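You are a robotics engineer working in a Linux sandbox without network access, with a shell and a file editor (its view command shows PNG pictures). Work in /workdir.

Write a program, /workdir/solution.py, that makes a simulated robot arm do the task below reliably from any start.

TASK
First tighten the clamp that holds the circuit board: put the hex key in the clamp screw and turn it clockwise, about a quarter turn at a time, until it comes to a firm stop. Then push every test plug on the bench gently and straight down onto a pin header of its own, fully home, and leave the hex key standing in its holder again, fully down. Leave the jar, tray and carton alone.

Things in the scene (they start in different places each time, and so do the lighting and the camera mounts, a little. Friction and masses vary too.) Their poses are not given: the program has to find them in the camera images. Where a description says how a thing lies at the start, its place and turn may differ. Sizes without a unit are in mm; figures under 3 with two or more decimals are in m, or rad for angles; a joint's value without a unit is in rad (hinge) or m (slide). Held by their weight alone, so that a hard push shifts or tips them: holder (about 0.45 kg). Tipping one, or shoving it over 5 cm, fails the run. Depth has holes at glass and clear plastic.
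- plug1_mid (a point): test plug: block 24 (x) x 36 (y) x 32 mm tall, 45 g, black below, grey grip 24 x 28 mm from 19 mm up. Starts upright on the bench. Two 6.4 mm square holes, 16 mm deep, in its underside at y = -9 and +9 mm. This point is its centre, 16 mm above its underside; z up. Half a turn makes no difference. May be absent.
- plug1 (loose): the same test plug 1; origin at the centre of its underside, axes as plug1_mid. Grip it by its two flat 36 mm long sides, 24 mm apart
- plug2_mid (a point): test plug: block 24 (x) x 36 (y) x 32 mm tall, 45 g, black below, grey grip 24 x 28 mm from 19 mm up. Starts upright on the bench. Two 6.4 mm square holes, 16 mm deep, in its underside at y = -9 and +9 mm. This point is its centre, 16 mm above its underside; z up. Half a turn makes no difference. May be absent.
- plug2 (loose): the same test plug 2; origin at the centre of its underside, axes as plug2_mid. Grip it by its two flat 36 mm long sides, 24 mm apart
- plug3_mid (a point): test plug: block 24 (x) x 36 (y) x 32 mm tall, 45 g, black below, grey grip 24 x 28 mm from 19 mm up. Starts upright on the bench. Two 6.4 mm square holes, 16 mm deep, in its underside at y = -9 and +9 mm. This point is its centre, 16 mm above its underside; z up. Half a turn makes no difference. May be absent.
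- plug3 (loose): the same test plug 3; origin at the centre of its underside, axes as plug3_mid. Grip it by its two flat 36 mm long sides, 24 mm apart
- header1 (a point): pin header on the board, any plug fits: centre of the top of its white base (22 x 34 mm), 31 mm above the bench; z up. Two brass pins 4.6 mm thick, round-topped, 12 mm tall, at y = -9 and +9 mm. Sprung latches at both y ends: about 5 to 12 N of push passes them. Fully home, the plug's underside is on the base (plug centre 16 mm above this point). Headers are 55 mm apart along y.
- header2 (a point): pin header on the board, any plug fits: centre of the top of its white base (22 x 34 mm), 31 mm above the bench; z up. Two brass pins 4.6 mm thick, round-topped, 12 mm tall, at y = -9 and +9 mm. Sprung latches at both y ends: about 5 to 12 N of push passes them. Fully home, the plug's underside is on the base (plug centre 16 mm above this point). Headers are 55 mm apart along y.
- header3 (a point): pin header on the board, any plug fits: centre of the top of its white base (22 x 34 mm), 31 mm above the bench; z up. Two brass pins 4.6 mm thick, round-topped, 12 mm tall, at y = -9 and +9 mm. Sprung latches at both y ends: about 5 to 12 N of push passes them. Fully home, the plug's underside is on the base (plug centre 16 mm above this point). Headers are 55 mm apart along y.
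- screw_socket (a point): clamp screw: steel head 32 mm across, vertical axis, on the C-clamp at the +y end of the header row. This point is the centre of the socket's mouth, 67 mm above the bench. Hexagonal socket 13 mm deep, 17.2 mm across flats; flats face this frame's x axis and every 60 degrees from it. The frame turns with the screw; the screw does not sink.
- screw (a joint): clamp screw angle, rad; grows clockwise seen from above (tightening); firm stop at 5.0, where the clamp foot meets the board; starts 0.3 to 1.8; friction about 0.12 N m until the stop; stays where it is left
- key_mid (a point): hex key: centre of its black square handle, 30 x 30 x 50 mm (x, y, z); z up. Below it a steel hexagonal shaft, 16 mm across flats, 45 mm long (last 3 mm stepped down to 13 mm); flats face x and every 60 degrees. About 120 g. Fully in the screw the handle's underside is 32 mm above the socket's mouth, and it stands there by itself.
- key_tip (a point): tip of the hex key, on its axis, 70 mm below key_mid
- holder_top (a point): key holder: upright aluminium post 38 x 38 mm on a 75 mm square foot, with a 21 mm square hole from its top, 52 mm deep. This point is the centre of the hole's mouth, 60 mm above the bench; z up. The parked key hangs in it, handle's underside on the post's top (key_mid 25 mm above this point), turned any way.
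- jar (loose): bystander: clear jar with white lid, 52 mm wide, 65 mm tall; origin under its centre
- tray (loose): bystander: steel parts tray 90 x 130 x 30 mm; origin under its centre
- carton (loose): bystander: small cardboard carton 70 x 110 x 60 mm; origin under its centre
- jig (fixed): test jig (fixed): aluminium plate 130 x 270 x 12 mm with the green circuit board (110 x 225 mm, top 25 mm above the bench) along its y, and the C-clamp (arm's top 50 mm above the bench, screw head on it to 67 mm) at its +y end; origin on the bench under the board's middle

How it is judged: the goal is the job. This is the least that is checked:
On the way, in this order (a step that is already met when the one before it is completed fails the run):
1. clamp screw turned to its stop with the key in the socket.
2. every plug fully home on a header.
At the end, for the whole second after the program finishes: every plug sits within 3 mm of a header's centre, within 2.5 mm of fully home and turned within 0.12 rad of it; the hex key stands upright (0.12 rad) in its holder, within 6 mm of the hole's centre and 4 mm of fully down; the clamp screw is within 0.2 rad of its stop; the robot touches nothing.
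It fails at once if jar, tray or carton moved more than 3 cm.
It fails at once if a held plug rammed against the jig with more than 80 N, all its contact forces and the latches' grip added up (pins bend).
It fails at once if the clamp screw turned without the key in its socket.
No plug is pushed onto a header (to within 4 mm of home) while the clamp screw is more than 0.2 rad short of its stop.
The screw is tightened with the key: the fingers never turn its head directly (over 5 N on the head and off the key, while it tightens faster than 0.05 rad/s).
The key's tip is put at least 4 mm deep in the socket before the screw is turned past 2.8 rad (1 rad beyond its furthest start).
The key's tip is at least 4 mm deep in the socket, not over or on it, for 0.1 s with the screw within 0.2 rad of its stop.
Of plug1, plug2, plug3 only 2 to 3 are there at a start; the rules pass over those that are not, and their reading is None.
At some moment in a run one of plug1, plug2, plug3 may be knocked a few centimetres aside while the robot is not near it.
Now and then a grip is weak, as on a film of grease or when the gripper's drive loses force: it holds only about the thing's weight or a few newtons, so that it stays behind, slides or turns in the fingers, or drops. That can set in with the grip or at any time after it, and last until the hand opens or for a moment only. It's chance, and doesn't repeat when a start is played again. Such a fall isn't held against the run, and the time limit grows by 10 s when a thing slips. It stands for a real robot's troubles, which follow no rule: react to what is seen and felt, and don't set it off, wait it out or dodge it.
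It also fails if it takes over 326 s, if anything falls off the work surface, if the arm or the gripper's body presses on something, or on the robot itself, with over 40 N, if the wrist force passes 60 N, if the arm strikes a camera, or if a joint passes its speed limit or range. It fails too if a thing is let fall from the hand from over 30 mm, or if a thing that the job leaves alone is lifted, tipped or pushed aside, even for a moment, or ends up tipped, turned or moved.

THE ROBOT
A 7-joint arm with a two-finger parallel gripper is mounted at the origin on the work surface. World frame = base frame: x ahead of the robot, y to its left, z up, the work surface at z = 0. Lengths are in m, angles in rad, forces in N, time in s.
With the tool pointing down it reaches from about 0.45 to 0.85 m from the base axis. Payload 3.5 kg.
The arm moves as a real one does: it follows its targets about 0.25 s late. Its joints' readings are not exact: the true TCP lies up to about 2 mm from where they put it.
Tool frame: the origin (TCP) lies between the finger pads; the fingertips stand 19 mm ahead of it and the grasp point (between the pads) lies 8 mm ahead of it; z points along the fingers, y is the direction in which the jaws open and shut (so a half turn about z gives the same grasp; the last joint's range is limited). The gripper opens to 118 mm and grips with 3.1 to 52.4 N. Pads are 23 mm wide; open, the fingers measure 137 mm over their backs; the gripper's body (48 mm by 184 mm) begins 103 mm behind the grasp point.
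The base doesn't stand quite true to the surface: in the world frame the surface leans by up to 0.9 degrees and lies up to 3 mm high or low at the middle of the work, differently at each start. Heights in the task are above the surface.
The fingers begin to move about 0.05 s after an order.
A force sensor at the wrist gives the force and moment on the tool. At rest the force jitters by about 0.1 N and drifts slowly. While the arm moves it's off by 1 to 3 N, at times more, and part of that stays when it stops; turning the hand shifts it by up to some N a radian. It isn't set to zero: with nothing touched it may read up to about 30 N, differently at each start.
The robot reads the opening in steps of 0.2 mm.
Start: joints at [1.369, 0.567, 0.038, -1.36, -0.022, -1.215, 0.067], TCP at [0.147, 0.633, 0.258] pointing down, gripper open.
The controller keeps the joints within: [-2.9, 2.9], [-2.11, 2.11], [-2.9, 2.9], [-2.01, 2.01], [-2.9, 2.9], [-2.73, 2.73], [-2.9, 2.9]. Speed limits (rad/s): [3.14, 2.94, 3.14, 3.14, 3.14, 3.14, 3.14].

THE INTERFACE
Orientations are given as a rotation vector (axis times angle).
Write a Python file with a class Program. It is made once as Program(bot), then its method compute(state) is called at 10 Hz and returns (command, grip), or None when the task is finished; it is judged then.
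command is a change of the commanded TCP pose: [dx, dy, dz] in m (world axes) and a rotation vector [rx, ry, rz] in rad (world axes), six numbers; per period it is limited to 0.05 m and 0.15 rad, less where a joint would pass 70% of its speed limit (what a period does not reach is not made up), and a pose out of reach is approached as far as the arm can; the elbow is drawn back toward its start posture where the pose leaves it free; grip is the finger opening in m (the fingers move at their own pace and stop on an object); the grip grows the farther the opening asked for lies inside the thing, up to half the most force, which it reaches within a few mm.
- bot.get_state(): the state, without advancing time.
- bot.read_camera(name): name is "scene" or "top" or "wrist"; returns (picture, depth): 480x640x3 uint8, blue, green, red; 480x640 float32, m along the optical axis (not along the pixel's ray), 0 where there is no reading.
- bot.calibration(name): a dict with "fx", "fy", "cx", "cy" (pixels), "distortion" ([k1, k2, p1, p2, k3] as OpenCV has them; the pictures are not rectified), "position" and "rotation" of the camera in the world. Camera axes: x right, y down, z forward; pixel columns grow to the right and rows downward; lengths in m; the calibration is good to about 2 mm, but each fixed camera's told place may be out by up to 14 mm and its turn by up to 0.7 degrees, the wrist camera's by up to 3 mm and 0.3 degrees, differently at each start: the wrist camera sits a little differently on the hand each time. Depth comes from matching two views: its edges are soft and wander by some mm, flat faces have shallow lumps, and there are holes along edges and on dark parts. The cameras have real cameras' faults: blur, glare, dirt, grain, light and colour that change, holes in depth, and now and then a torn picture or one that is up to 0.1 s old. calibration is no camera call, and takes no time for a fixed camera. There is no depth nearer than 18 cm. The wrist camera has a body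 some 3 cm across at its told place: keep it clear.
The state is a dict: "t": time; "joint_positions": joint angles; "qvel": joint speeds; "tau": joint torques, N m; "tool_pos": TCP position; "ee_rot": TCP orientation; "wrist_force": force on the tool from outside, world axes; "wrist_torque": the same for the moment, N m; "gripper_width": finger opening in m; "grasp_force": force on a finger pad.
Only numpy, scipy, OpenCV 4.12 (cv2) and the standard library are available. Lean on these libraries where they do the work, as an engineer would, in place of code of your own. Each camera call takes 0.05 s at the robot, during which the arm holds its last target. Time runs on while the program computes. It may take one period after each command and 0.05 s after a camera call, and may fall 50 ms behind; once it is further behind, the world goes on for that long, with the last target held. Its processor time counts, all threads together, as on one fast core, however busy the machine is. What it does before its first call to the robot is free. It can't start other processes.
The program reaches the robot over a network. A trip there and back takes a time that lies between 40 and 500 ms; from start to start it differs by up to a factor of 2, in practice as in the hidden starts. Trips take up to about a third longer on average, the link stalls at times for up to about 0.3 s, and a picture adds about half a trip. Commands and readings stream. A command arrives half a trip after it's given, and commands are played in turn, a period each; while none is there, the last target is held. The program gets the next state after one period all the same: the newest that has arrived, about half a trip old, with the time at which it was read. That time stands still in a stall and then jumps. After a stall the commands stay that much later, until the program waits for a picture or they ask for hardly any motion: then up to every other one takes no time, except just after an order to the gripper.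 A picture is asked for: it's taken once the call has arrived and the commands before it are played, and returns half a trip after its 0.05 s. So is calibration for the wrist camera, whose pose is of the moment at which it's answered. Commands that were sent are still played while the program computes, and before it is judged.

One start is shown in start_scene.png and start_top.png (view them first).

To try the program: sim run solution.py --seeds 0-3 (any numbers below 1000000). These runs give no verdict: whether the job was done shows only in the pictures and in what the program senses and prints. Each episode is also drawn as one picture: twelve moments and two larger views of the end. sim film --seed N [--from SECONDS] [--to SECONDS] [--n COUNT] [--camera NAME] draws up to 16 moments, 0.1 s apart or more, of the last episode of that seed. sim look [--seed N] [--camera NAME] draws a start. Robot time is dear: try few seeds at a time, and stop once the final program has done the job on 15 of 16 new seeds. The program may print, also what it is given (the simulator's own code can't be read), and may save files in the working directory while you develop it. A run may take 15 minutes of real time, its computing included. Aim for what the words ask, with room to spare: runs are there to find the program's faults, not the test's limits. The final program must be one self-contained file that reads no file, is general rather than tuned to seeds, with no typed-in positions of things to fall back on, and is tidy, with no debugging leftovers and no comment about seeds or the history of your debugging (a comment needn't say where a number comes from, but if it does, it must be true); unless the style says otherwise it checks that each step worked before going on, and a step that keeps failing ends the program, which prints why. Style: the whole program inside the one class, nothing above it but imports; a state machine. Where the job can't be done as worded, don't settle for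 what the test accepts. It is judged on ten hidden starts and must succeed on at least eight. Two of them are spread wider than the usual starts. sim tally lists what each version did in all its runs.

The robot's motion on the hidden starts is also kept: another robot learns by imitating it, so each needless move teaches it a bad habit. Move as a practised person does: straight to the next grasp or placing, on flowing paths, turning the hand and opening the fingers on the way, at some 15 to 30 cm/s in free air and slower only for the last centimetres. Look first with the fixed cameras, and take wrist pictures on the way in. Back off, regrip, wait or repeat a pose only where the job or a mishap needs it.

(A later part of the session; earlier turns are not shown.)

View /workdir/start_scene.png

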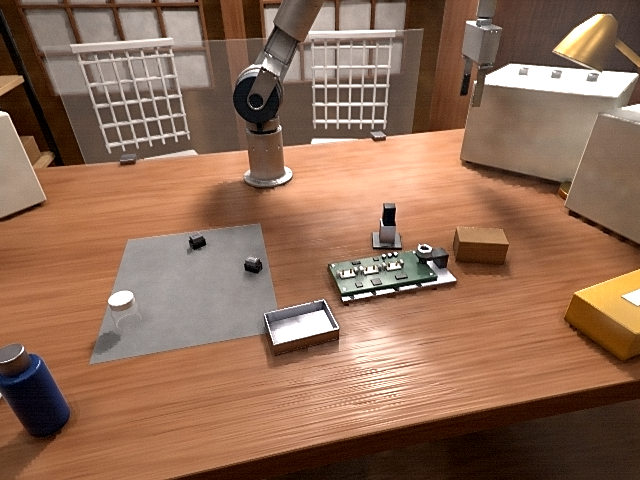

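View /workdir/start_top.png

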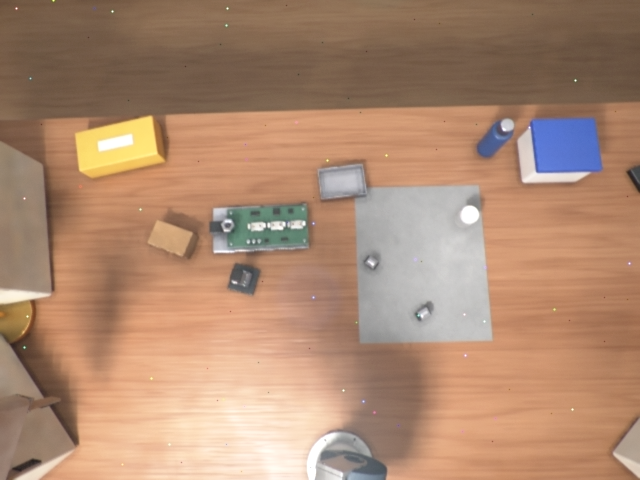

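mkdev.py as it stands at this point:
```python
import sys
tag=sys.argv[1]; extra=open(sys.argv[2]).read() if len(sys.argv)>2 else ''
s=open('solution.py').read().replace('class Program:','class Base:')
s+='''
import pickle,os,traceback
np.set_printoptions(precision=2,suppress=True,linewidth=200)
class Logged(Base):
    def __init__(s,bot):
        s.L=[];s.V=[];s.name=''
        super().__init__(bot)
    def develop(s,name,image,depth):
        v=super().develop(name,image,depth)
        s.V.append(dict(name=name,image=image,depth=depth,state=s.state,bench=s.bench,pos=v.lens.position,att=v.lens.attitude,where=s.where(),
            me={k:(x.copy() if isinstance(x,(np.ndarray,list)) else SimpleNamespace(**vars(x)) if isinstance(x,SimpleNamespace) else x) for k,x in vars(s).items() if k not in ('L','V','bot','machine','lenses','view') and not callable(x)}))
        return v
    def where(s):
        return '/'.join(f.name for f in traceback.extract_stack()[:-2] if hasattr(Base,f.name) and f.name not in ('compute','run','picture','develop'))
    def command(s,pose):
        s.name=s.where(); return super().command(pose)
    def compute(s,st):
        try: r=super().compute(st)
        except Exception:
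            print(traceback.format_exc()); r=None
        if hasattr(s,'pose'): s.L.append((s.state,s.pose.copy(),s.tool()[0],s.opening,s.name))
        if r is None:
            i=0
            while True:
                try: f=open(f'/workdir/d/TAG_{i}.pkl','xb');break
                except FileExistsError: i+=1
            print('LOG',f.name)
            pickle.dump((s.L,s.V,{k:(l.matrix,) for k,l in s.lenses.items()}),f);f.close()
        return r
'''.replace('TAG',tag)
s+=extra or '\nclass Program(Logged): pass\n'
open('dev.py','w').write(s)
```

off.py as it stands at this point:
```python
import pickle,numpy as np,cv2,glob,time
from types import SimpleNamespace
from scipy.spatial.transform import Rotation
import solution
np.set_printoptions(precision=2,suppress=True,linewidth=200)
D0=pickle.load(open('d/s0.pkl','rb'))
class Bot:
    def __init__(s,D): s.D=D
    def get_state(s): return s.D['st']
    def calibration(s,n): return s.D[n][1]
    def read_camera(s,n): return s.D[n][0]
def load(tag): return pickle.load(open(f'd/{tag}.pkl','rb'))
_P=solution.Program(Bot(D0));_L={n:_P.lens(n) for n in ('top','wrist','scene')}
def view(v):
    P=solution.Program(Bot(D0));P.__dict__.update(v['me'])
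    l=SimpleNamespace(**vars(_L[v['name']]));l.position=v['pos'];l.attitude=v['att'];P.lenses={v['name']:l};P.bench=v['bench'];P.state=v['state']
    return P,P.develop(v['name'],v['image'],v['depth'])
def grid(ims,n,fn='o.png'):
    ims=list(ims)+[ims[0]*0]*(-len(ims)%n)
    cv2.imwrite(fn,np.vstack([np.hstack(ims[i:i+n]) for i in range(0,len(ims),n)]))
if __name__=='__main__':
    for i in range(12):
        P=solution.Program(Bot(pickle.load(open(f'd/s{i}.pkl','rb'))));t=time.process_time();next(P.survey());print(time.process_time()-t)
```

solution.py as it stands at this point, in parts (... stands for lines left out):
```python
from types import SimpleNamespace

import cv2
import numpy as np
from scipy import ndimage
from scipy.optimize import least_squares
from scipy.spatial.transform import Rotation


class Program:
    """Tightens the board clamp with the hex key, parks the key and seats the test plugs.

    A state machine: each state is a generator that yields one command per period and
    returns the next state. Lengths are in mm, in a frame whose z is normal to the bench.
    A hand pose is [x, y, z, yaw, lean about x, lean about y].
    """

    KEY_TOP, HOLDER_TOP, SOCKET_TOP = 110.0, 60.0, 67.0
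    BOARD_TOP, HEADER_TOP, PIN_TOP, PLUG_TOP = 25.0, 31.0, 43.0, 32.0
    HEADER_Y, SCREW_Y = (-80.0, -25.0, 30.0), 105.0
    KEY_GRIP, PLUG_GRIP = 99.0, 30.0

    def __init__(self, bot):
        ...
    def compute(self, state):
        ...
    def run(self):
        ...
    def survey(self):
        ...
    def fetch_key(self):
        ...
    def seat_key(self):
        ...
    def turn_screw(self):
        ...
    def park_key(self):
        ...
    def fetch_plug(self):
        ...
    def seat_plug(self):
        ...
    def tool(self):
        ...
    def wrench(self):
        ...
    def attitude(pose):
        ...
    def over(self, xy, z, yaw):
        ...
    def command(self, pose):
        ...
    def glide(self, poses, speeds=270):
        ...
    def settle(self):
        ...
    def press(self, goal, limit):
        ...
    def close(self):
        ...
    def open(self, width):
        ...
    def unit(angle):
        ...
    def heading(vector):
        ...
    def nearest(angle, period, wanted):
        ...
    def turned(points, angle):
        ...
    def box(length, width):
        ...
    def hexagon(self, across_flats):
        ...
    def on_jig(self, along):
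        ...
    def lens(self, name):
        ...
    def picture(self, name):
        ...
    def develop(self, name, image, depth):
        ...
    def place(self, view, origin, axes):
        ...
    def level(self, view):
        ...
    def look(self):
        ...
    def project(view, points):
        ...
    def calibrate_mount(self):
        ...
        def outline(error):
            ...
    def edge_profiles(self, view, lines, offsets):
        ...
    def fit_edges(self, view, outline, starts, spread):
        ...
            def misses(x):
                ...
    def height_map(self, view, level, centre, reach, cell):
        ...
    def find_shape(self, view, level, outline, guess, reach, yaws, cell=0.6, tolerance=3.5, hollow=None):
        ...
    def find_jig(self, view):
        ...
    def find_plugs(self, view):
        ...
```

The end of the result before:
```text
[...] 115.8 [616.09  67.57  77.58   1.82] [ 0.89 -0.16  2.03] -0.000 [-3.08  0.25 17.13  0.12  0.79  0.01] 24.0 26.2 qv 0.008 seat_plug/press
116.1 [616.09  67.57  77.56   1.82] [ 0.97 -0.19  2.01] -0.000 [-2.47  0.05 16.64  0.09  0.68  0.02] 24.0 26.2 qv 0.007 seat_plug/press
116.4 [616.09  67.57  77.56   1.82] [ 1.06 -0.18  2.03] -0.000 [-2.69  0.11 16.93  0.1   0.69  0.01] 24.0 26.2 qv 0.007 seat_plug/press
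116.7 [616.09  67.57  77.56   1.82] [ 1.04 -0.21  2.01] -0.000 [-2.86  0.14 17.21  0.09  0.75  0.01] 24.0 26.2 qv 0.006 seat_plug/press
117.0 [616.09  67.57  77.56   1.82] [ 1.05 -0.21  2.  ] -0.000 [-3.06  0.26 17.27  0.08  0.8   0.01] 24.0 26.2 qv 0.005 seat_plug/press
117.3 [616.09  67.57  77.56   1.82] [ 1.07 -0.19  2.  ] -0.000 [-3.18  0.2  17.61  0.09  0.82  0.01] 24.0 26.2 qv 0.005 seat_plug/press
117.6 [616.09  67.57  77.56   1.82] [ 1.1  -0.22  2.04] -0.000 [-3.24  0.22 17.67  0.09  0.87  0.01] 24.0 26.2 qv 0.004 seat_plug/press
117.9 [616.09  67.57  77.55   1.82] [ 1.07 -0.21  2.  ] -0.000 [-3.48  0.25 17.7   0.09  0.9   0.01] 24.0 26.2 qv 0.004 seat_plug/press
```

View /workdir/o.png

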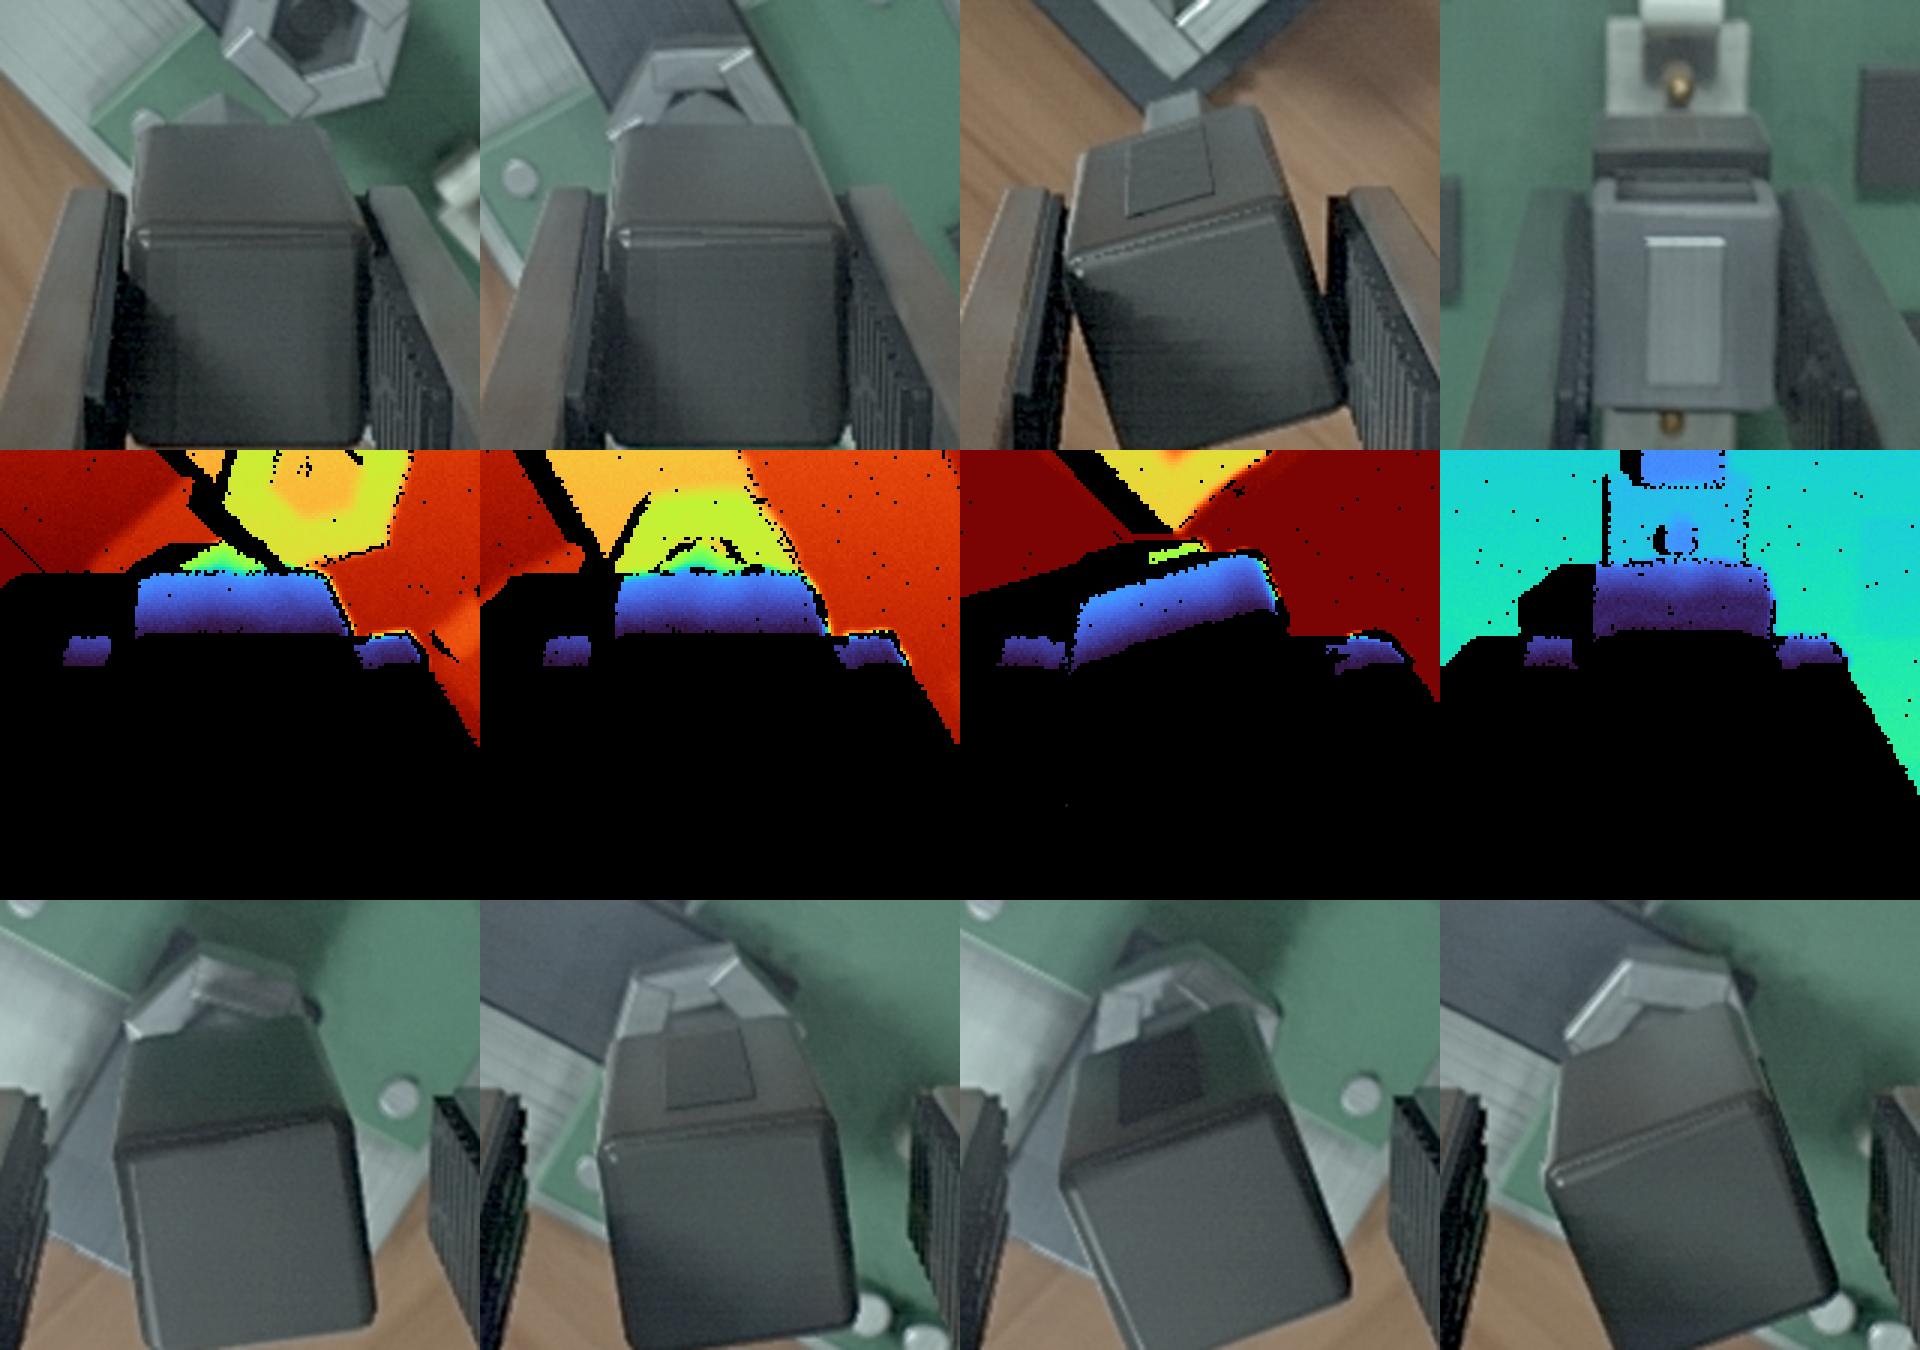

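```bash
cd /workdir; cat > t1.py <<'E'
from off import *
L,V,_=load('a_0')
def ortho(P,v,z,c,yaw,L=30,res=.125):
    u,w=np.meshgrid(np.arange(-L,L,res),np.arange(-L,L,res))
    xy=c+P.turned(np.c_[u.ravel(),-w.ravel()],yaw)
    pts=np.c_[xy,z+xy@v.plane[:2]+v.plane[2]]
    im=cv2.remap(v.image,P.project(v,pts).reshape(u.shape+(2,)).astype(np.float32),None,2)
    im=(255*(np.clip(im,0,255)/255)**.7).astype(np.uint8)
    return im
def poly(im,p,L=30,res=.125): cv2.polylines(im,[np.round(np.c_[p[:,0]+L,L-p[:,1]]/res).astype(np.int32)],True,(0,0,255))
ims=[]
for i in (17,18,19,21,22):
    P,v=view(V[i]);print(i,'plane',v.plane*[1e3,1e3,1],v.hand[0])
    for g in ([616.09,67.57],[630.65,14.7]):
        h=P.find_shape(v,31,P.box(34,22),g,10,1.83+np.radians(np.arange(-6,6.1)),tolerance=2);print('  ',h)
        if h.score>.5: im=ortho(P,v,31,h.xy,h.yaw);poly(im,P.box(34,22));ims.append(im)
    q=v.hand[1].inv().apply(v.points.reshape(-1,3)-v.hand[0])
    q=q[(abs(q[:,1])<9)&(q[:,2]<40)&(q[:,0]<30)]
    if len(q)>100: print([ (z,round(np.median(q[abs(q[:,2]-z)<1.5,0]),1)) for z in range(6,36,3) if (abs(q[:,2]-z)<1.5).sum()>5])
for i in (3,18,19):
    P,v=view(V[i]);s=P.find_shape(v,67,P.hexagon(32),[594,149],10,np.radians(np.arange(0,60,1)),hollow=P.hexagon(17.2));print(s)
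    im=ortho(P,v,67,s.xy,s.yaw);poly(im,P.hexagon(32));poly(im,P.hexagon(17.2));ims.append(im)
for i in (16,20):
    P,v=view(V[i]);s=P.find_shape(v,32,P.box(28,24),v.hand[0][:2],45,np.radians(np.arange(0,180,1)));print(s)
    im=ortho(P,v,32,s.xy,s.yaw);poly(im,P.box(28,24));ims.append(im)
P,v=view(V[15]);s=P.find_shape(v,60,P.box(38,38),[476,354],10,np.radians(np.arange(0,90,1)),hollow=P.box(21,21));im=ortho(P,v,60,s.xy,s.yaw);poly(im,P.box(38,38));poly(im,P.box(21,21));ims.append(im)
P,v=view(V[2]);s=P.find_shape(v,110,P.box(30,30),[476,354],10,np.radians(np.arange(0,90,1)));im=ortho(P,v,110,s.xy,s.yaw);poly(im,P.box(30,30));ims.append(im)
grid(ims,4)
E
python3 t1.py
```

View /workdir/o.png

```text
17 plane [ 0.97 -1.47  7.  ] [630.66  12.51  85.01]
   namespace(score=0.7664105296134949, xy=array([613.69,  75.97]), yaw=np.float64(1.8125467074800568), floor=np.float64(7.480656921536375))
   namespace(score=0.27356427907943726, xy=array([627.05,  24.3 ]), yaw=np.float64(1.7601868299202268), floor=np.float64(7.5695211514680585))
[(9, np.float64(15.5)), (12, np.float64(17.2)), (15, np.float64(18.3)), (18, np.float64(18.3)), (21, np.float64(18.4)), (24, np.float64(18.4)), (27, np.float64(18.3)), (30, np.float64(18.0)), (33, np.float64(17.4))]
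18 plane [0.18 0.59 7.49] [616.69  67.85  83.51]
   namespace(score=0.22122722864151, xy=array([614.29,  77.17]), yaw=np.float64(1.9172664625997164), floor=np.float64(7.649874607661215))
   namespace(score=1.1704106128718195e-08, xy=array([621.05,   5.1 ]), yaw=np.float64(1.9172664625997164), floor=np.float64(7.608895633262801))
[(9, np.float64(15.4)), (12, np.float64(17.7)), (15, np.float64(18.5)), (18, np.float64(18.7)), (21, np.float64(18.7)), (24, np.float64(18.8)), (27, np.float64(18.7)), (30, np.float64(18.7)), (33, np.float64(20.0))]
19 plane [ 1.21 -0.04  7.32] [616.01  68.07 117.33]
   namespace(score=0.7148118019104004, xy=array([613.69,  77.17]), yaw=np.float64(1.8474532925199434), floor=np.float64(8.058938813292311))
   namespace(score=0.2876597046852112, xy=array([627.65,  24.3 ]), yaw=np.float64(1.83), floor=np.float64(8.077914734654644))
21 plane [ 0.06 -0.8   7.46] [645.85 -40.35  85.02]
   namespace(score=0.5192066431045532, xy=array([616.09,  68.17]), yaw=np.float64(1.8474532925199434), floor=np.float64(7.440233537980241))
   namespace(score=0.760626494884491, xy=array([628.25,  23.1 ]), yaw=np.float64(1.8125467074800568), floor=np.float64(7.477077506778891))
[(9, np.float64(13.8)), (12, np.float64(16.0)), (15, np.float64(17.3)), (18, np.float64(17.4)), (21, np.float64(17.4)), (24, np.float64(17.4)), (27, np.float64(17.3)), (30, np.float64(16.8)), (33, np.float64(16.6))]
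22 plane [ 0.14 -1.17  7.1 ] [630.08  14.8   83.28]
   namespace(score=0.7550708651542664, xy=array([613.09,  75.97]), yaw=np.float64(1.8474532925199434), floor=np.float64(7.097733117954056))
   namespace(score=0.25193679332733154, xy=array([627.05,  24.3 ]), yaw=np.float64(1.8125467074800568), floor=np.float64(7.16032348112071))
[(9, np.float64(13.9)), (12, np.float64(16.0)), (15, np.float64(17.1)), (18, np.float64(17.1)), (21, np.float64(17.2)), (24, np.float64(17.2)), (27, np.float64(17.2)), (30, np.float64(17.1)), (33, np.float64(17.8))]
namespace(score=0.7724516987800598, xy=array([593.4, 149. ]), yaw=np.float64(0.29670597283903605), floor=np.float64(8.130256196495814))
namespace(score=0.10723091661930084, xy=array([594.6, 147.2]), yaw=np.float64(0.6632251157578453), floor=np.float64(7.6873248222584305))
namespace(score=0.7566823363304138, xy=array([594., 149.]), yaw=np.float64(0.5235987755982988), floor=np.float64(8.032283449875122))
namespace(score=0.7135282754898071, xy=array([ 619.39, -121.45]), yaw=np.float64(2.775073510670984), floor=np.float64(7.0568110778470805))
namespace(score=0.582412600517273, xy=array([ 484.08, -341.41]), yaw=np.float64(1.4835298641951802), floor=np.float64(6.722279311805789))
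```

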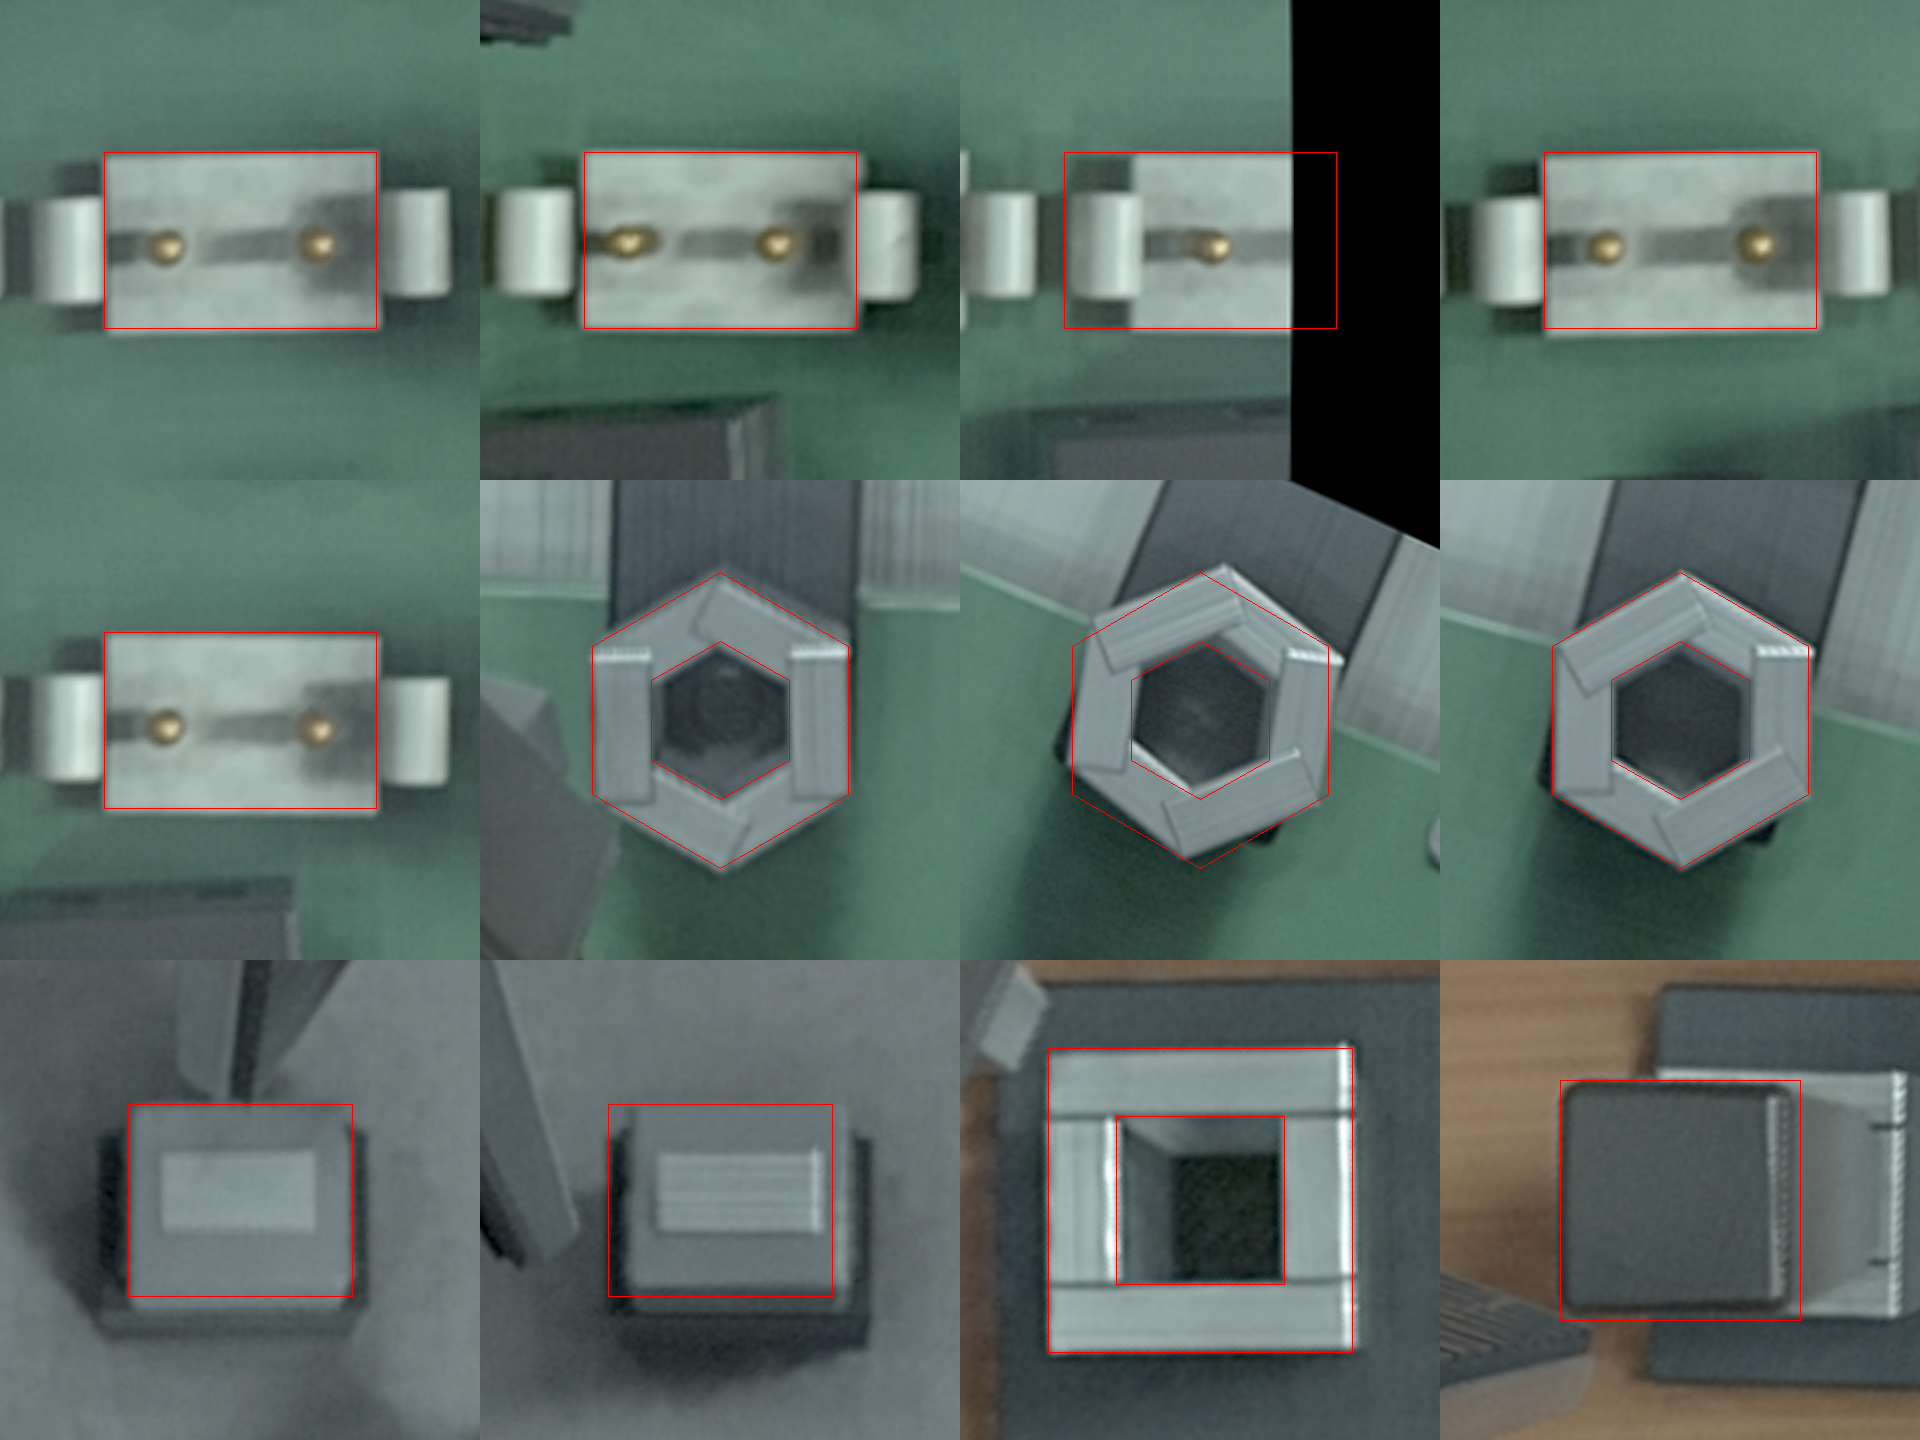

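```bash
cd /workdir; cat > solution.py <<'E'
from collections import Counter
from itertools import product
from types import SimpleNamespace

import cv2
import numpy as np
from scipy import ndimage
from scipy.optimize import least_squares
from scipy.spatial.transform import Rotation


class Program:
    """Tightens the board clamp with the hex key, parks the key and seats the test plugs.

    A state machine: each state is a generator that yields one command per period and
    returns the next state. Lengths are in mm, in a frame whose z is normal to the bench.
    A hand pose is [x, y, z, yaw, lean about x, lean about y]. The frame of the key or of a
    plug has its origin at the middle of the lower end, z up and x along the gripped sides.
    """

    # boxes: (length, width, bottom, top); the first one has the face that the wrist camera sees.
    # grip: height of the TCP above the lower end in the usual grasp.
    KEY = SimpleNamespace(name="key", boxes=[(30, 30, 45, 95), (17, 17, 0, 45)], middle=70, grip=84, opening=54, thick=10, span=78)
    PLUG = SimpleNamespace(name="plug", boxes=[(36, 24, 0, 19), (28, 24, 19, 32)], middle=16, grip=30, opening=40, thick=7, span=25)
    HOLDER_TOP, FOOT_TOP, SOCKET_TOP, BOARD_TOP, HEADER_TOP = 60.0, 8.0, 67.0, 25.0, 31.0
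    PARKED_TIP = 15.0
    HEADERS_ALONG, SCREW_ALONG = (-80.0, -25.0, 30.0), 105.0
    STOP_ANGLE, LEAST_TURN, MOST_TURN = 5.0, 3.2, 4.7
    WRIST_BACK, NEAREST_REACH = 321.0, 465.0
    QUARTER, SIXTH = np.pi / 2, np.pi / 3

    class Slipped(Exception):
        """The held thing has left the fingers."""

    class GaveUp(Exception):
        """A step keeps failing."""

    def __init__(self, bot):
        self.bot = bot
        self.state = None
        self.bench = Rotation.identity()
        self.lenses = {}
        self.opening = 118.0
        self.held = None
        self.screw = self.holder = None
        self.tight = False
        self.turned = 0.0
        self.friction = []
        self.seated = {}
        self.attempts = Counter()
        self.machine = self.run()

    def compute(self, state):
        self.state = state
        command = next(self.machine, None)
        return None if command is None else (command, self.opening / 1000)

    def run(self):
        state = self.survey
        while state:
            try:
                state = yield from state()
            except self.Slipped:
                state = self.after_slip
            except self.GaveUp as reason:
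                print(f"Stopped: {reason}")
                return
        print("Done: clamp tight, key parked, all plugs home.")

    def attempt(self, step, limit):
        """Counts the tries at a step and returns how many came before this one."""
        if self.attempts[step] >= limit:
            raise self.GaveUp(f"could not {step} in {limit} tries")
        self.attempts[step] += 1
        return self.attempts[step] - 1

    # ------------------------------------------------------------------ states: the key

    def survey(self):
        """Finds everything roughly from above and calibrates the wrist camera on the fingers."""
        self.attempt("find the key, the jig and the plugs", 5)
        top = self.picture("top")
        key = self.find_shape(top, 110, self.box(30, 30), (560, 0), (300, 650), [0, 0.5, 1.0], cell=2.5, tolerance=9)
        self.jig = self.find_jig(top)
        self.top_shift = np.zeros(2)
        self.plugs = self.find_plugs(top)
        if key.score < 0.35 or self.jig.score < 0.5 or not self.plugs:
            yield np.zeros(6)
            return self.survey
        self.key = key.xy
        self.map_terrain(top)
        while not self.calibrate_mount():
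            self.attempt("see the fingers with the wrist camera", 6)
            yield np.zeros(6)
        self.sent = self.tool()
        self.pose = np.r_[self.sent[0], self.heading(self.sent[1].apply([1, 0, 0])), 0, 0]
        return self.fetch_key

    def fetch_key(self):
        """Looks at the key on the way in and grips it, wherever it is."""
        self.attempt("pick up the key", 10)
        self.opening = self.KEY.opening
        yaw = self.heading(self.on_jig(self.SCREW_ALONG)) + 0.8
        view, key = yield from self.look_for(self.KEY, self.key, 170, yaw)
        if key is None:
            raise self.GaveUp("the key is not to be seen")
        if self.holder is None:
            key = self.anchor_at_holder(view, key)
        self.key = key.origin[:2]
        if self.tight and self.is_parked(key):
            return self.next_plug
        in_socket = self.screw and key.tilt < 0.15 and np.linalg.norm(self.key - self.screw.xy) < 5 and key.height < self.SOCKET_TOP - 6
        if not (yield from self.pick(key, view, yaw)):
            return self.fetch_key
        if not self.held.usual:
            return self.park_key if self.held.slant < 0.9 else self.set_down
        if self.tight:
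            return self.park_key
        return self.turn_screw if in_socket else self.seat_key

    def seat_key(self):
        """Lines the key's flats up with the socket and feels it in."""
        tried = self.attempt("put the key in the socket", 6)
        guess = self.screw.xy if self.screw else self.on_jig(self.SCREW_ALONG)
        yaw = self.heading(guess) + 0.8
        yield from self.carry(guess - 36 * self.unit(yaw), self.SOCKET_TOP + 18, yaw)
        view = yield from self.look(steady=True)
        if not self.measure_held(view):
            return self.seat_key if tried % 2 == 0 else self.park_key
        screw = self.find_screw(view, guess)
        if screw is None:
            return self.seat_key
        self.anchor_at_screw(screw)
        flats, sure = self.measure_shaft(view)
        yaw = self.nearest(screw.yaw - flats, self.SIXTH, yaw)
        mouth = screw.floor + self.SOCKET_TOP
        feels = [(0, 0, 0)] + [(0, 0, self.SIXTH / 2)] * (tried > 0 or not sure)
        feels += [(*(0.9 + tried // 2 * 0.4) * self.unit(self.SIXTH * (tried + 2 * i)), 0) for i in range(3)]
        for index, (dx, dy, twist) in enumerate(feels):
            xy = screw.xy + [dx, dy]
            over = [self.hand_for(xy, mouth + rise, yaw - twist) for rise in ((7, 1) if index == 0 else (1,))]
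            yield from self.glide(over, [110, 40][-len(over):])
            yield from self.line_up(1.2)
            yield from self.press(mouth - 1.5, 5)
            yield from self.line_up(0.45)
            yield from self.press(mouth - 10, 6)
            depth = mouth - self.lower_end()[2]
            if depth > 7:
                return self.turn_screw
            yield from self.glide([self.hand_for(xy, mouth + 1, yaw - twist)], 40)
            yield from self.settle()
            if depth < 1.5:
                break
        return self.seat_key

    def turn_screw(self):
        """One clockwise quarter turn, or less if the screw comes to its stop."""
        self.attempt("turn the screw to its stop", 10)
        start = self.pose.copy()
        self.pose[2] += self.screw.floor + self.SOCKET_TOP - 10 - self.lower_end(self.pose)[2]
        play = 0.13
        loads, speed, stopped = [], 0.0, False
        for _ in range(120):
            swept = start[3] - self.pose[3]
            done = start[3] - self.hand_yaw()
            load = self.state["wrist_torque"][2] - self.idle_torque(self.hand_yaw())
            loads.append((done, load))
            if self.state["gripper_width"] * 1000 > 36 or self.state["grasp_force"] < 10:
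                self.turned += max(0, done - 0.5)
                raise self.Slipped
            running = np.median(self.friction) if self.friction else 0.2
            stopped = self.turned + done > self.LEAST_TURN - 0.3 and min(value for _, value in loads[-2:]) > running + 0.09
            if stopped or done > self.QUARTER + play - 0.04:
                break
            room = self.free_turn - self.turned - swept
            speed = min(speed + 0.04, 0.11, max(0.025, room / 3))
            yield self.command(self.pose - [0, 0, 0, min(speed, self.QUARTER + play - swept), 0, 0])
        print('stroke', self.turned, done, self.free_turn, stopped, running, np.array([l for _, l in loads[::2]] + [load]))
        self.turned += max(0, done - play)
        if not stopped:
            self.friction += [value for angle, value in loads if 0.5 < angle]
        eased = self.pose.copy()
        eased[3] = start[3] - done + play + 0.04 if stopped else start[3] - self.QUARTER
        yield from self.glide([eased])
        if stopped or self.turned > self.MOST_TURN + 0.4:
            view = yield from self.look()
            self.tight = abs(self.short_of_stop(view)) < 0.13
            if self.tight:
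                return self.park_key
        return self.regrip_key

    def regrip_key(self):
        """Lets the key stand in the socket and swings the hand back a quarter turn."""
        yield from self.hold(2)
        self.held = None
        self.opening = self.KEY.opening
        yield from self.hold(2)
        back = self.pose.copy()
        back[2] = self.screw.floor + self.SOCKET_TOP - 13 + self.KEY.grip
        back[3] = self.nearest(back[3], self.QUARTER, self.heading(back) + 0.9)
        idle = []
        for command in self.glide([back]):
            yield command
            if self.state["grasp_force"] < 0.5 and self.state["gripper_width"] * 1000 > 45:
                idle.append((self.hand_yaw(), self.state["wrist_torque"][2]))
        yield from self.hold(3)
        key = SimpleNamespace(kind=self.KEY, origin=back[:3] - [0, 0, self.KEY.grip], attitude=Rotation.from_euler("z", back[3]))
        if not (yield from self.close(key, 30)):
            self.key = self.screw.xy
            return self.fetch_key
        idle = np.array(idle).reshape(-1, 2)
        if len(idle) > 5 and np.ptp(idle[:, 0]) > 0.5:
            self.idle_torque = np.poly1d(np.polyfit(*idle.T, 1))
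        return self.turn_screw

    def park_key(self):
        """Stands the key in its holder, fully down."""
        tried = self.attempt("put the key in its holder", 8)
        askew = self.held.slant > 0.35
        yaw = self.best_yaw(self.holder.xy, self.PARKED_TIP) if askew else self.pose[3]
        yield from self.carry(self.holder.xy - (20 if askew else 38) * self.unit(yaw), self.HOLDER_TOP + 25, yaw)
        view = yield from self.look()
        if askew:
            self.measure_askew(view)
        else:
            self.measure_held(view)
            holder = self.find_shape(view, self.HOLDER_TOP, self.box(38, 38), self.holder.xy, 20, np.radians(np.arange(0, 90, 5)), hollow=self.box(21, 21))
            print('holder', holder.score, holder.xy - self.holder.xy)
            if holder.score > 0.45:
                self.holder = holder
        mouth, home = self.holder.floor + self.HOLDER_TOP, self.holder.floor + self.PARKED_TIP
        feels = [np.zeros(2)] + [(2.0 + tried) * self.unit(self.QUARTER * (i + tried / 2)) for i in range(4)]
        for index, shift in enumerate(feels):
            xy = self.holder.xy + shift
            over = [self.hand_for(xy, mouth + rise, yaw) for rise in ((10, 2) if index == 0 else (3,))]
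            yield from self.glide(over, [130, 50][-len(over):])
            yield from self.line_up(1.5)
            yield from self.press(mouth - 6, 4, lead=2.5)
            if mouth - self.lower_end()[2] > 5:
                break
            yield from self.glide([self.hand_for(xy, mouth + 3, yaw)], 40)
            yield from self.settle()
        else:
            return self.park_key
        yield from self.glide([self.hand_for(xy, home + 4, yaw)], 25 if askew else 60)
        force = yield from self.press(home - 3, 4)
        gap = self.lower_end()[2] - home
        print('parked', force, gap)
        if gap > 25:
            return self.park_key
        self.key = xy
        yield from self.release()
        return self.next_plug if self.tight and not askew and force > 3 and abs(gap) < 2.5 else self.fetch_key

    # ------------------------------------------------------------------ states: the plugs

    def next_plug(self):
        """Chooses the plug nearest to the jig, or goes on to the final check."""
        if not self.seated:
            plugs = self.find_plugs(self.picture("top"))
            if len(plugs) >= len(self.plugs):
                self.plugs = plugs
        if not self.plugs or len(self.seated) == 3:
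            return self.inspect
        self.plugs.sort(key=lambda xy: -np.linalg.norm(xy - self.on_jig(self.HEADERS_ALONG[0])))
        self.plug = self.plugs.pop()
        yield from ()
        return self.fetch_plug

    def fetch_plug(self):
        """Looks at a plug on the way in and grips it, wherever it is."""
        self.attempt(f"pick up plug {len(self.seated) + 1}", 8)
        self.opening = self.PLUG.opening
        yaw = (self.jig.yaw + self.heading(self.plug)) / 2 + 0.2
        rise = 30 if self.terrain_height(self.plug[None], 20)[0] > 20 else 0
        view, plug = yield from self.look_for(self.PLUG, self.plug, 105 + rise, yaw)
        if plug is None:
            return self.next_plug
        self.plug = plug.origin[:2]
        self.plugs = [xy for xy in self.plugs if np.linalg.norm(xy - self.plug) > 20]
        header = self.header_under(plug)
        if header is not None and plug.height < self.HEADER_TOP + 1.2:
            self.seated[header] = self.plug
            return self.next_plug
        if not (yield from self.pick(plug, view, (yaw + self.jig.yaw) / 2)):
            return self.fetch_plug
        if not self.held.usual:
            return self.set_down
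        if header is not None and plug.height < self.HEADER_TOP + 9:
            self.header = SimpleNamespace(index=header, xy=self.plug, floor=plug.origin[2] - plug.height)
            return self.push_plug
        return self.seat_plug

    def seat_plug(self):
        """Brings the plug over a free header, the farthest needed one first."""
        tried = self.attempt(f"put plug {len(self.seated) + 1} on a header", 9)
        free = [index for index in range(3) if index not in self.seated]
        index = free[min(len(self.plugs), len(free) - 1)]
        guess = self.on_jig(self.HEADERS_ALONG[index])
        yaw = self.jig.yaw
        yield from self.carry(guess - 36 * self.unit(yaw), self.HEADER_TOP + 30, yaw)
        view = yield from self.look(steady=True)
        if not self.measure_held(view) or self.held.slid > 8:
            return self.set_down
        self.header = self.find_header(view, guess, index)
        if self.header is None:
            return self.seat_plug
        xy = self.header.xy + (tried > 1) * 1.5 * self.unit(yaw + tried * self.QUARTER)
        base = self.header.floor + self.HEADER_TOP
        yield from self.glide([self.hand_for(xy, base + rise, self.jig.yaw) for rise in (21, 14.5)], [110, 40])
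        yield from self.line_up(0.9)
        return self.push_plug

    def push_plug(self):
        """Pushes the plug straight down past the latches until it meets the base."""
        base = self.header.floor + self.HEADER_TOP
        force = yield from self.press(base - 4, 20, lead=2.2)
        gap = self.lower_end()[2] - base
        print('plug', force, gap)
        if force > 15 and gap > 2.2:
            return self.seat_plug
        yield from self.release()
        if force > 15 and gap > -2.2:
            self.seated[self.header.index] = self.header.xy
            return self.next_plug
        self.plug = self.header.xy
        return self.fetch_plug

    def inspect(self):
        """Backs off and checks that every plug is home, none is left and the key is parked."""
        self.attempt("get everything in place", 5)
        yaw = self.jig.yaw
        nearest = self.on_jig(self.HEADERS_ALONG[min(self.seated, default=0)])
        yield from self.travel(self.over(nearest - 30 * self.unit(yaw), 150, yaw))
        view = yield from self.look()
        for index, xy in list(self.seated.items()):
            plug = self.find_loose(view, self.PLUG, xy, 15)
            print('inspect', index, plug and (plug.height, plug.origin[:2] - xy, plug.tilt))
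            if plug is None or self.header_under(plug) != index or plug.height > self.HEADER_TOP + 1.8:
                del self.seated[index]
                self.plug = xy
                return self.fetch_plug
        top = self.picture("top")
        self.plugs = self.find_plugs(top)
        if self.plugs and len(self.seated) < 3:
            return self.next_plug
        if len(self.seated) < self.plug_count:
            raise self.GaveUp("a plug is not to be seen")
        key = self.find_shape(top, 110, self.box(30, 30), self.holder.xy - self.top_shift, 30, [0, 0.5, 1.0], cell=2.5, tolerance=9)
        print('key at the end', key.score)
        if key.score < 0.3 and self.attempts["get everything in place"] == 1:
            self.key = self.holder.xy
            return self.fetch_key
        return None

    # ------------------------------------------------------------------ states: mishaps

    def after_slip(self):
        """Stops, opens the hand and goes to look where the thing has ended up."""
        kind, where = self.held.kind, self.lower_end()[:2]
        print(f"The {kind.name} slipped at {self.state['t']:.1f} s.")
        self.held = None
        self.opening = kind.opening
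        yield from self.hold(3)
        if kind is self.KEY:
            self.key = where
            return self.fetch_key
        self.plug = where
        return self.fetch_plug

    def set_down(self):
        """Lays or stands the held thing on a clear spot, as near to upright as the hand allows."""
        self.attempt("set a thing down to grip it anew", 8)
        held = self.held
        rest = self.QUARTER * np.ceil((held.slant - 0.9) / self.QUARTER)
        up = held.turn.apply([0, 0, 1])
        axis = np.cross([0, 0, -1], up)
        axis = held.turn.inv().apply(axis)
        axis = np.round(axis / np.abs(axis).max() * 0.51) if rest else np.zeros(3)
        lying = Rotation.from_rotvec(axis * rest)
        lowest = lying.apply(self.corners(held.kind))[:, 2].min()
        floor = self.holder.floor if held.kind is self.KEY else self.screw.floor
        options = []
        for radius, azimuth, yaw in product((540, 590, 640), self.heading(self.pose) + np.arange(-0.8, 0.81, 0.1), np.arange(12) * np.pi / 6):
            xy = radius * self.unit(azimuth)
            if self.terrain_height(xy[None], held.kind.span + 25)[0] > 10:
                continue
            attitude = Rotation.from_euler("z", yaw) * lying
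            thing = SimpleNamespace(kind=held.kind, attitude=attitude, origin=np.r_[xy - attitude.apply([0, 0, held.kind.middle])[:2], floor - lowest])
            pose = self.hand_at(thing.origin, attitude)
            options.append((np.linalg.norm(xy - self.pose[:2]) + 80 * abs(pose[3] - self.pose[3]), pose, thing))
        for _, pose, thing in sorted(options, key=lambda option: option[0]):
            if self.is_feasible(pose) and any(self.is_feasible(grasp.pose) for grasp in self.grasps(thing, floor, pose[3]) if grasp.rights):
                break
        else:
            raise self.GaveUp(f"there is no clear spot to set the {held.kind.name} down")
        yield from self.travel(pose + [0, 0, 30, 0, 0, 0], held.kind.span + 19)
        yield from self.resync()
        yield from self.glide([pose + [0, 0, 8, 0, 0, 0]], 40)
        yield from self.press(thing.origin[2] - 25, 3)
        yield from self.release()
        spot = thing.origin[:2] + thing.attitude.apply([0, 0, held.kind.middle])[:2]
        if held.kind is self.KEY:
            self.key = spot
            return self.fetch_key
        self.plug = spot
        return self.fetch_plug

    # ------------------------------------------------------------------ grasping

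    def look_for(self, kind, guess, z, yaw):
        """Takes a wrist picture just short of the guess, and more around it if need be."""
        for back, side, rise in ((22, 0, 0), (22, 0, 20), (90, 0, 60), (20, 90, 60), (20, -90, 60)):
            xy = guess - self.rotated([back, side], yaw)
            yield from self.travel(self.over(xy, z + rise, yaw))
            view = yield from self.look()
            thing = self.find_loose(view, kind, guess, 90 + 2 * rise)
            if thing and np.linalg.norm(thing.middle[:2] - view.position[:2]) < 170:
                return view, thing
            if thing:
                guess = thing.middle[:2]
        return view, thing

    def grasps(self, thing, floor, yaw):
        """The ways to grip a thing, best first: as usual, so as to right it, or just to move it."""
        kind, up = thing.kind, thing.attitude.apply([0, 0, 1])
        tilt = np.arccos(np.clip(up[2], -1, 1))
        found = []
        for quarter in range(4):
            attitude = thing.attitude * Rotation.from_euler("z", quarter * self.QUARTER)
            closing = attitude.apply([0, -1, 0])
            if abs(closing[2]) > 0.72:
                continue
            width = kind.boxes[0][1 - quarter % 2]
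            turned = SimpleNamespace(kind=kind, origin=thing.origin, attitude=attitude if kind is self.KEY or quarter % 2 == 0 else thing.attitude)
            if tilt < 0.2:
                pose = self.over(thing.origin[:2] + up[:2] * kind.grip, thing.origin[2] + kind.grip, self.nearest(self.heading(attitude.apply([1, 0, 0])), 2 * np.pi, yaw))
                pose[:2] += self.attitude(pose).apply([0, 0, -8])[:2]
                usual = width == kind.boxes[0][1]
                found.append(SimpleNamespace(pose=pose, thing=turned, width=width, usual=usual, rights=usual, rank=(0 if usual else 20) + abs(pose[3] - yaw)))
                continue
            down = np.array([0, 0, -1.0]) + closing * closing[2]
            down /= np.linalg.norm(down)
            swing = np.arctan2(np.cross(down, -up) @ closing, down @ -up)
            leans = {swing} if abs(swing) < 0.6 else {np.sign(swing) * min(abs(swing) / 2, np.pi / 4), 0.0}
            if abs(swing) > 2.6:
                leans.add(-np.sign(swing) * np.pi / 4)
            for lean in leans:
                approach = Rotation.from_rotvec(closing * lean).apply(down)
                axes = Rotation.from_matrix(np.column_stack([np.cross(closing, approach), closing, approach]))
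                if kind is self.KEY and abs(lean) > 0.3 and axes.inv().apply(up)[0] > 0:
                    continue
                middle = thing.origin + up * kind.middle
                support = max(floor, (thing.origin + thing.attitude.apply(self.corners(kind)))[:, 2].min())
                tips = max(8.0, (support + 3 + 11.5 * abs(np.sin(lean)) + (width / 2 + 17) * abs(closing[2]) - middle[2]) / -approach[2] + 19)
                pose = self.pose_from(middle - approach * min(tips, 22), axes)
                rights = lean != 0
                found.append(SimpleNamespace(pose=pose, thing=turned, width=width, usual=False, rights=rights, rank=(0 if rights else 10) + 8 * abs(closing[2]) + width / 12 + abs(pose[3] - yaw) / 3))
        return sorted(found, key=lambda grasp: grasp.rank)

    def finger_room(self, grasp, view):
        """The widest useful opening with which the fingers pass the neighbours."""
        thing = grasp.thing
        points = view.points[::2, ::2][view.solid[::2, ::2] & (view.height[::2, ::2] > 5)]
        local = self.attitude(grasp.pose).inv().apply(points - grasp.pose[:3])
        beside = (np.abs(local[:, 0]) < 13) & (local[:, 2] < 21) & (local[:, 2] > -80) & (np.abs(local[:, 1]) > grasp.width / 2 + 3.5)
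        gaps = np.sort(np.abs(local[beside, 1]))
        room = 2 * (gaps[5] - 11) if len(gaps) > 5 else np.inf
        return min(room, grasp.width + thing.kind.opening - thing.kind.boxes[0][1])

    def pick(self, thing, view, yaw):
        """Grips a thing that has just been seen. Returns whether the grip is sound."""
        for grasp in self.grasps(thing, thing.origin[2] - thing.height, yaw):
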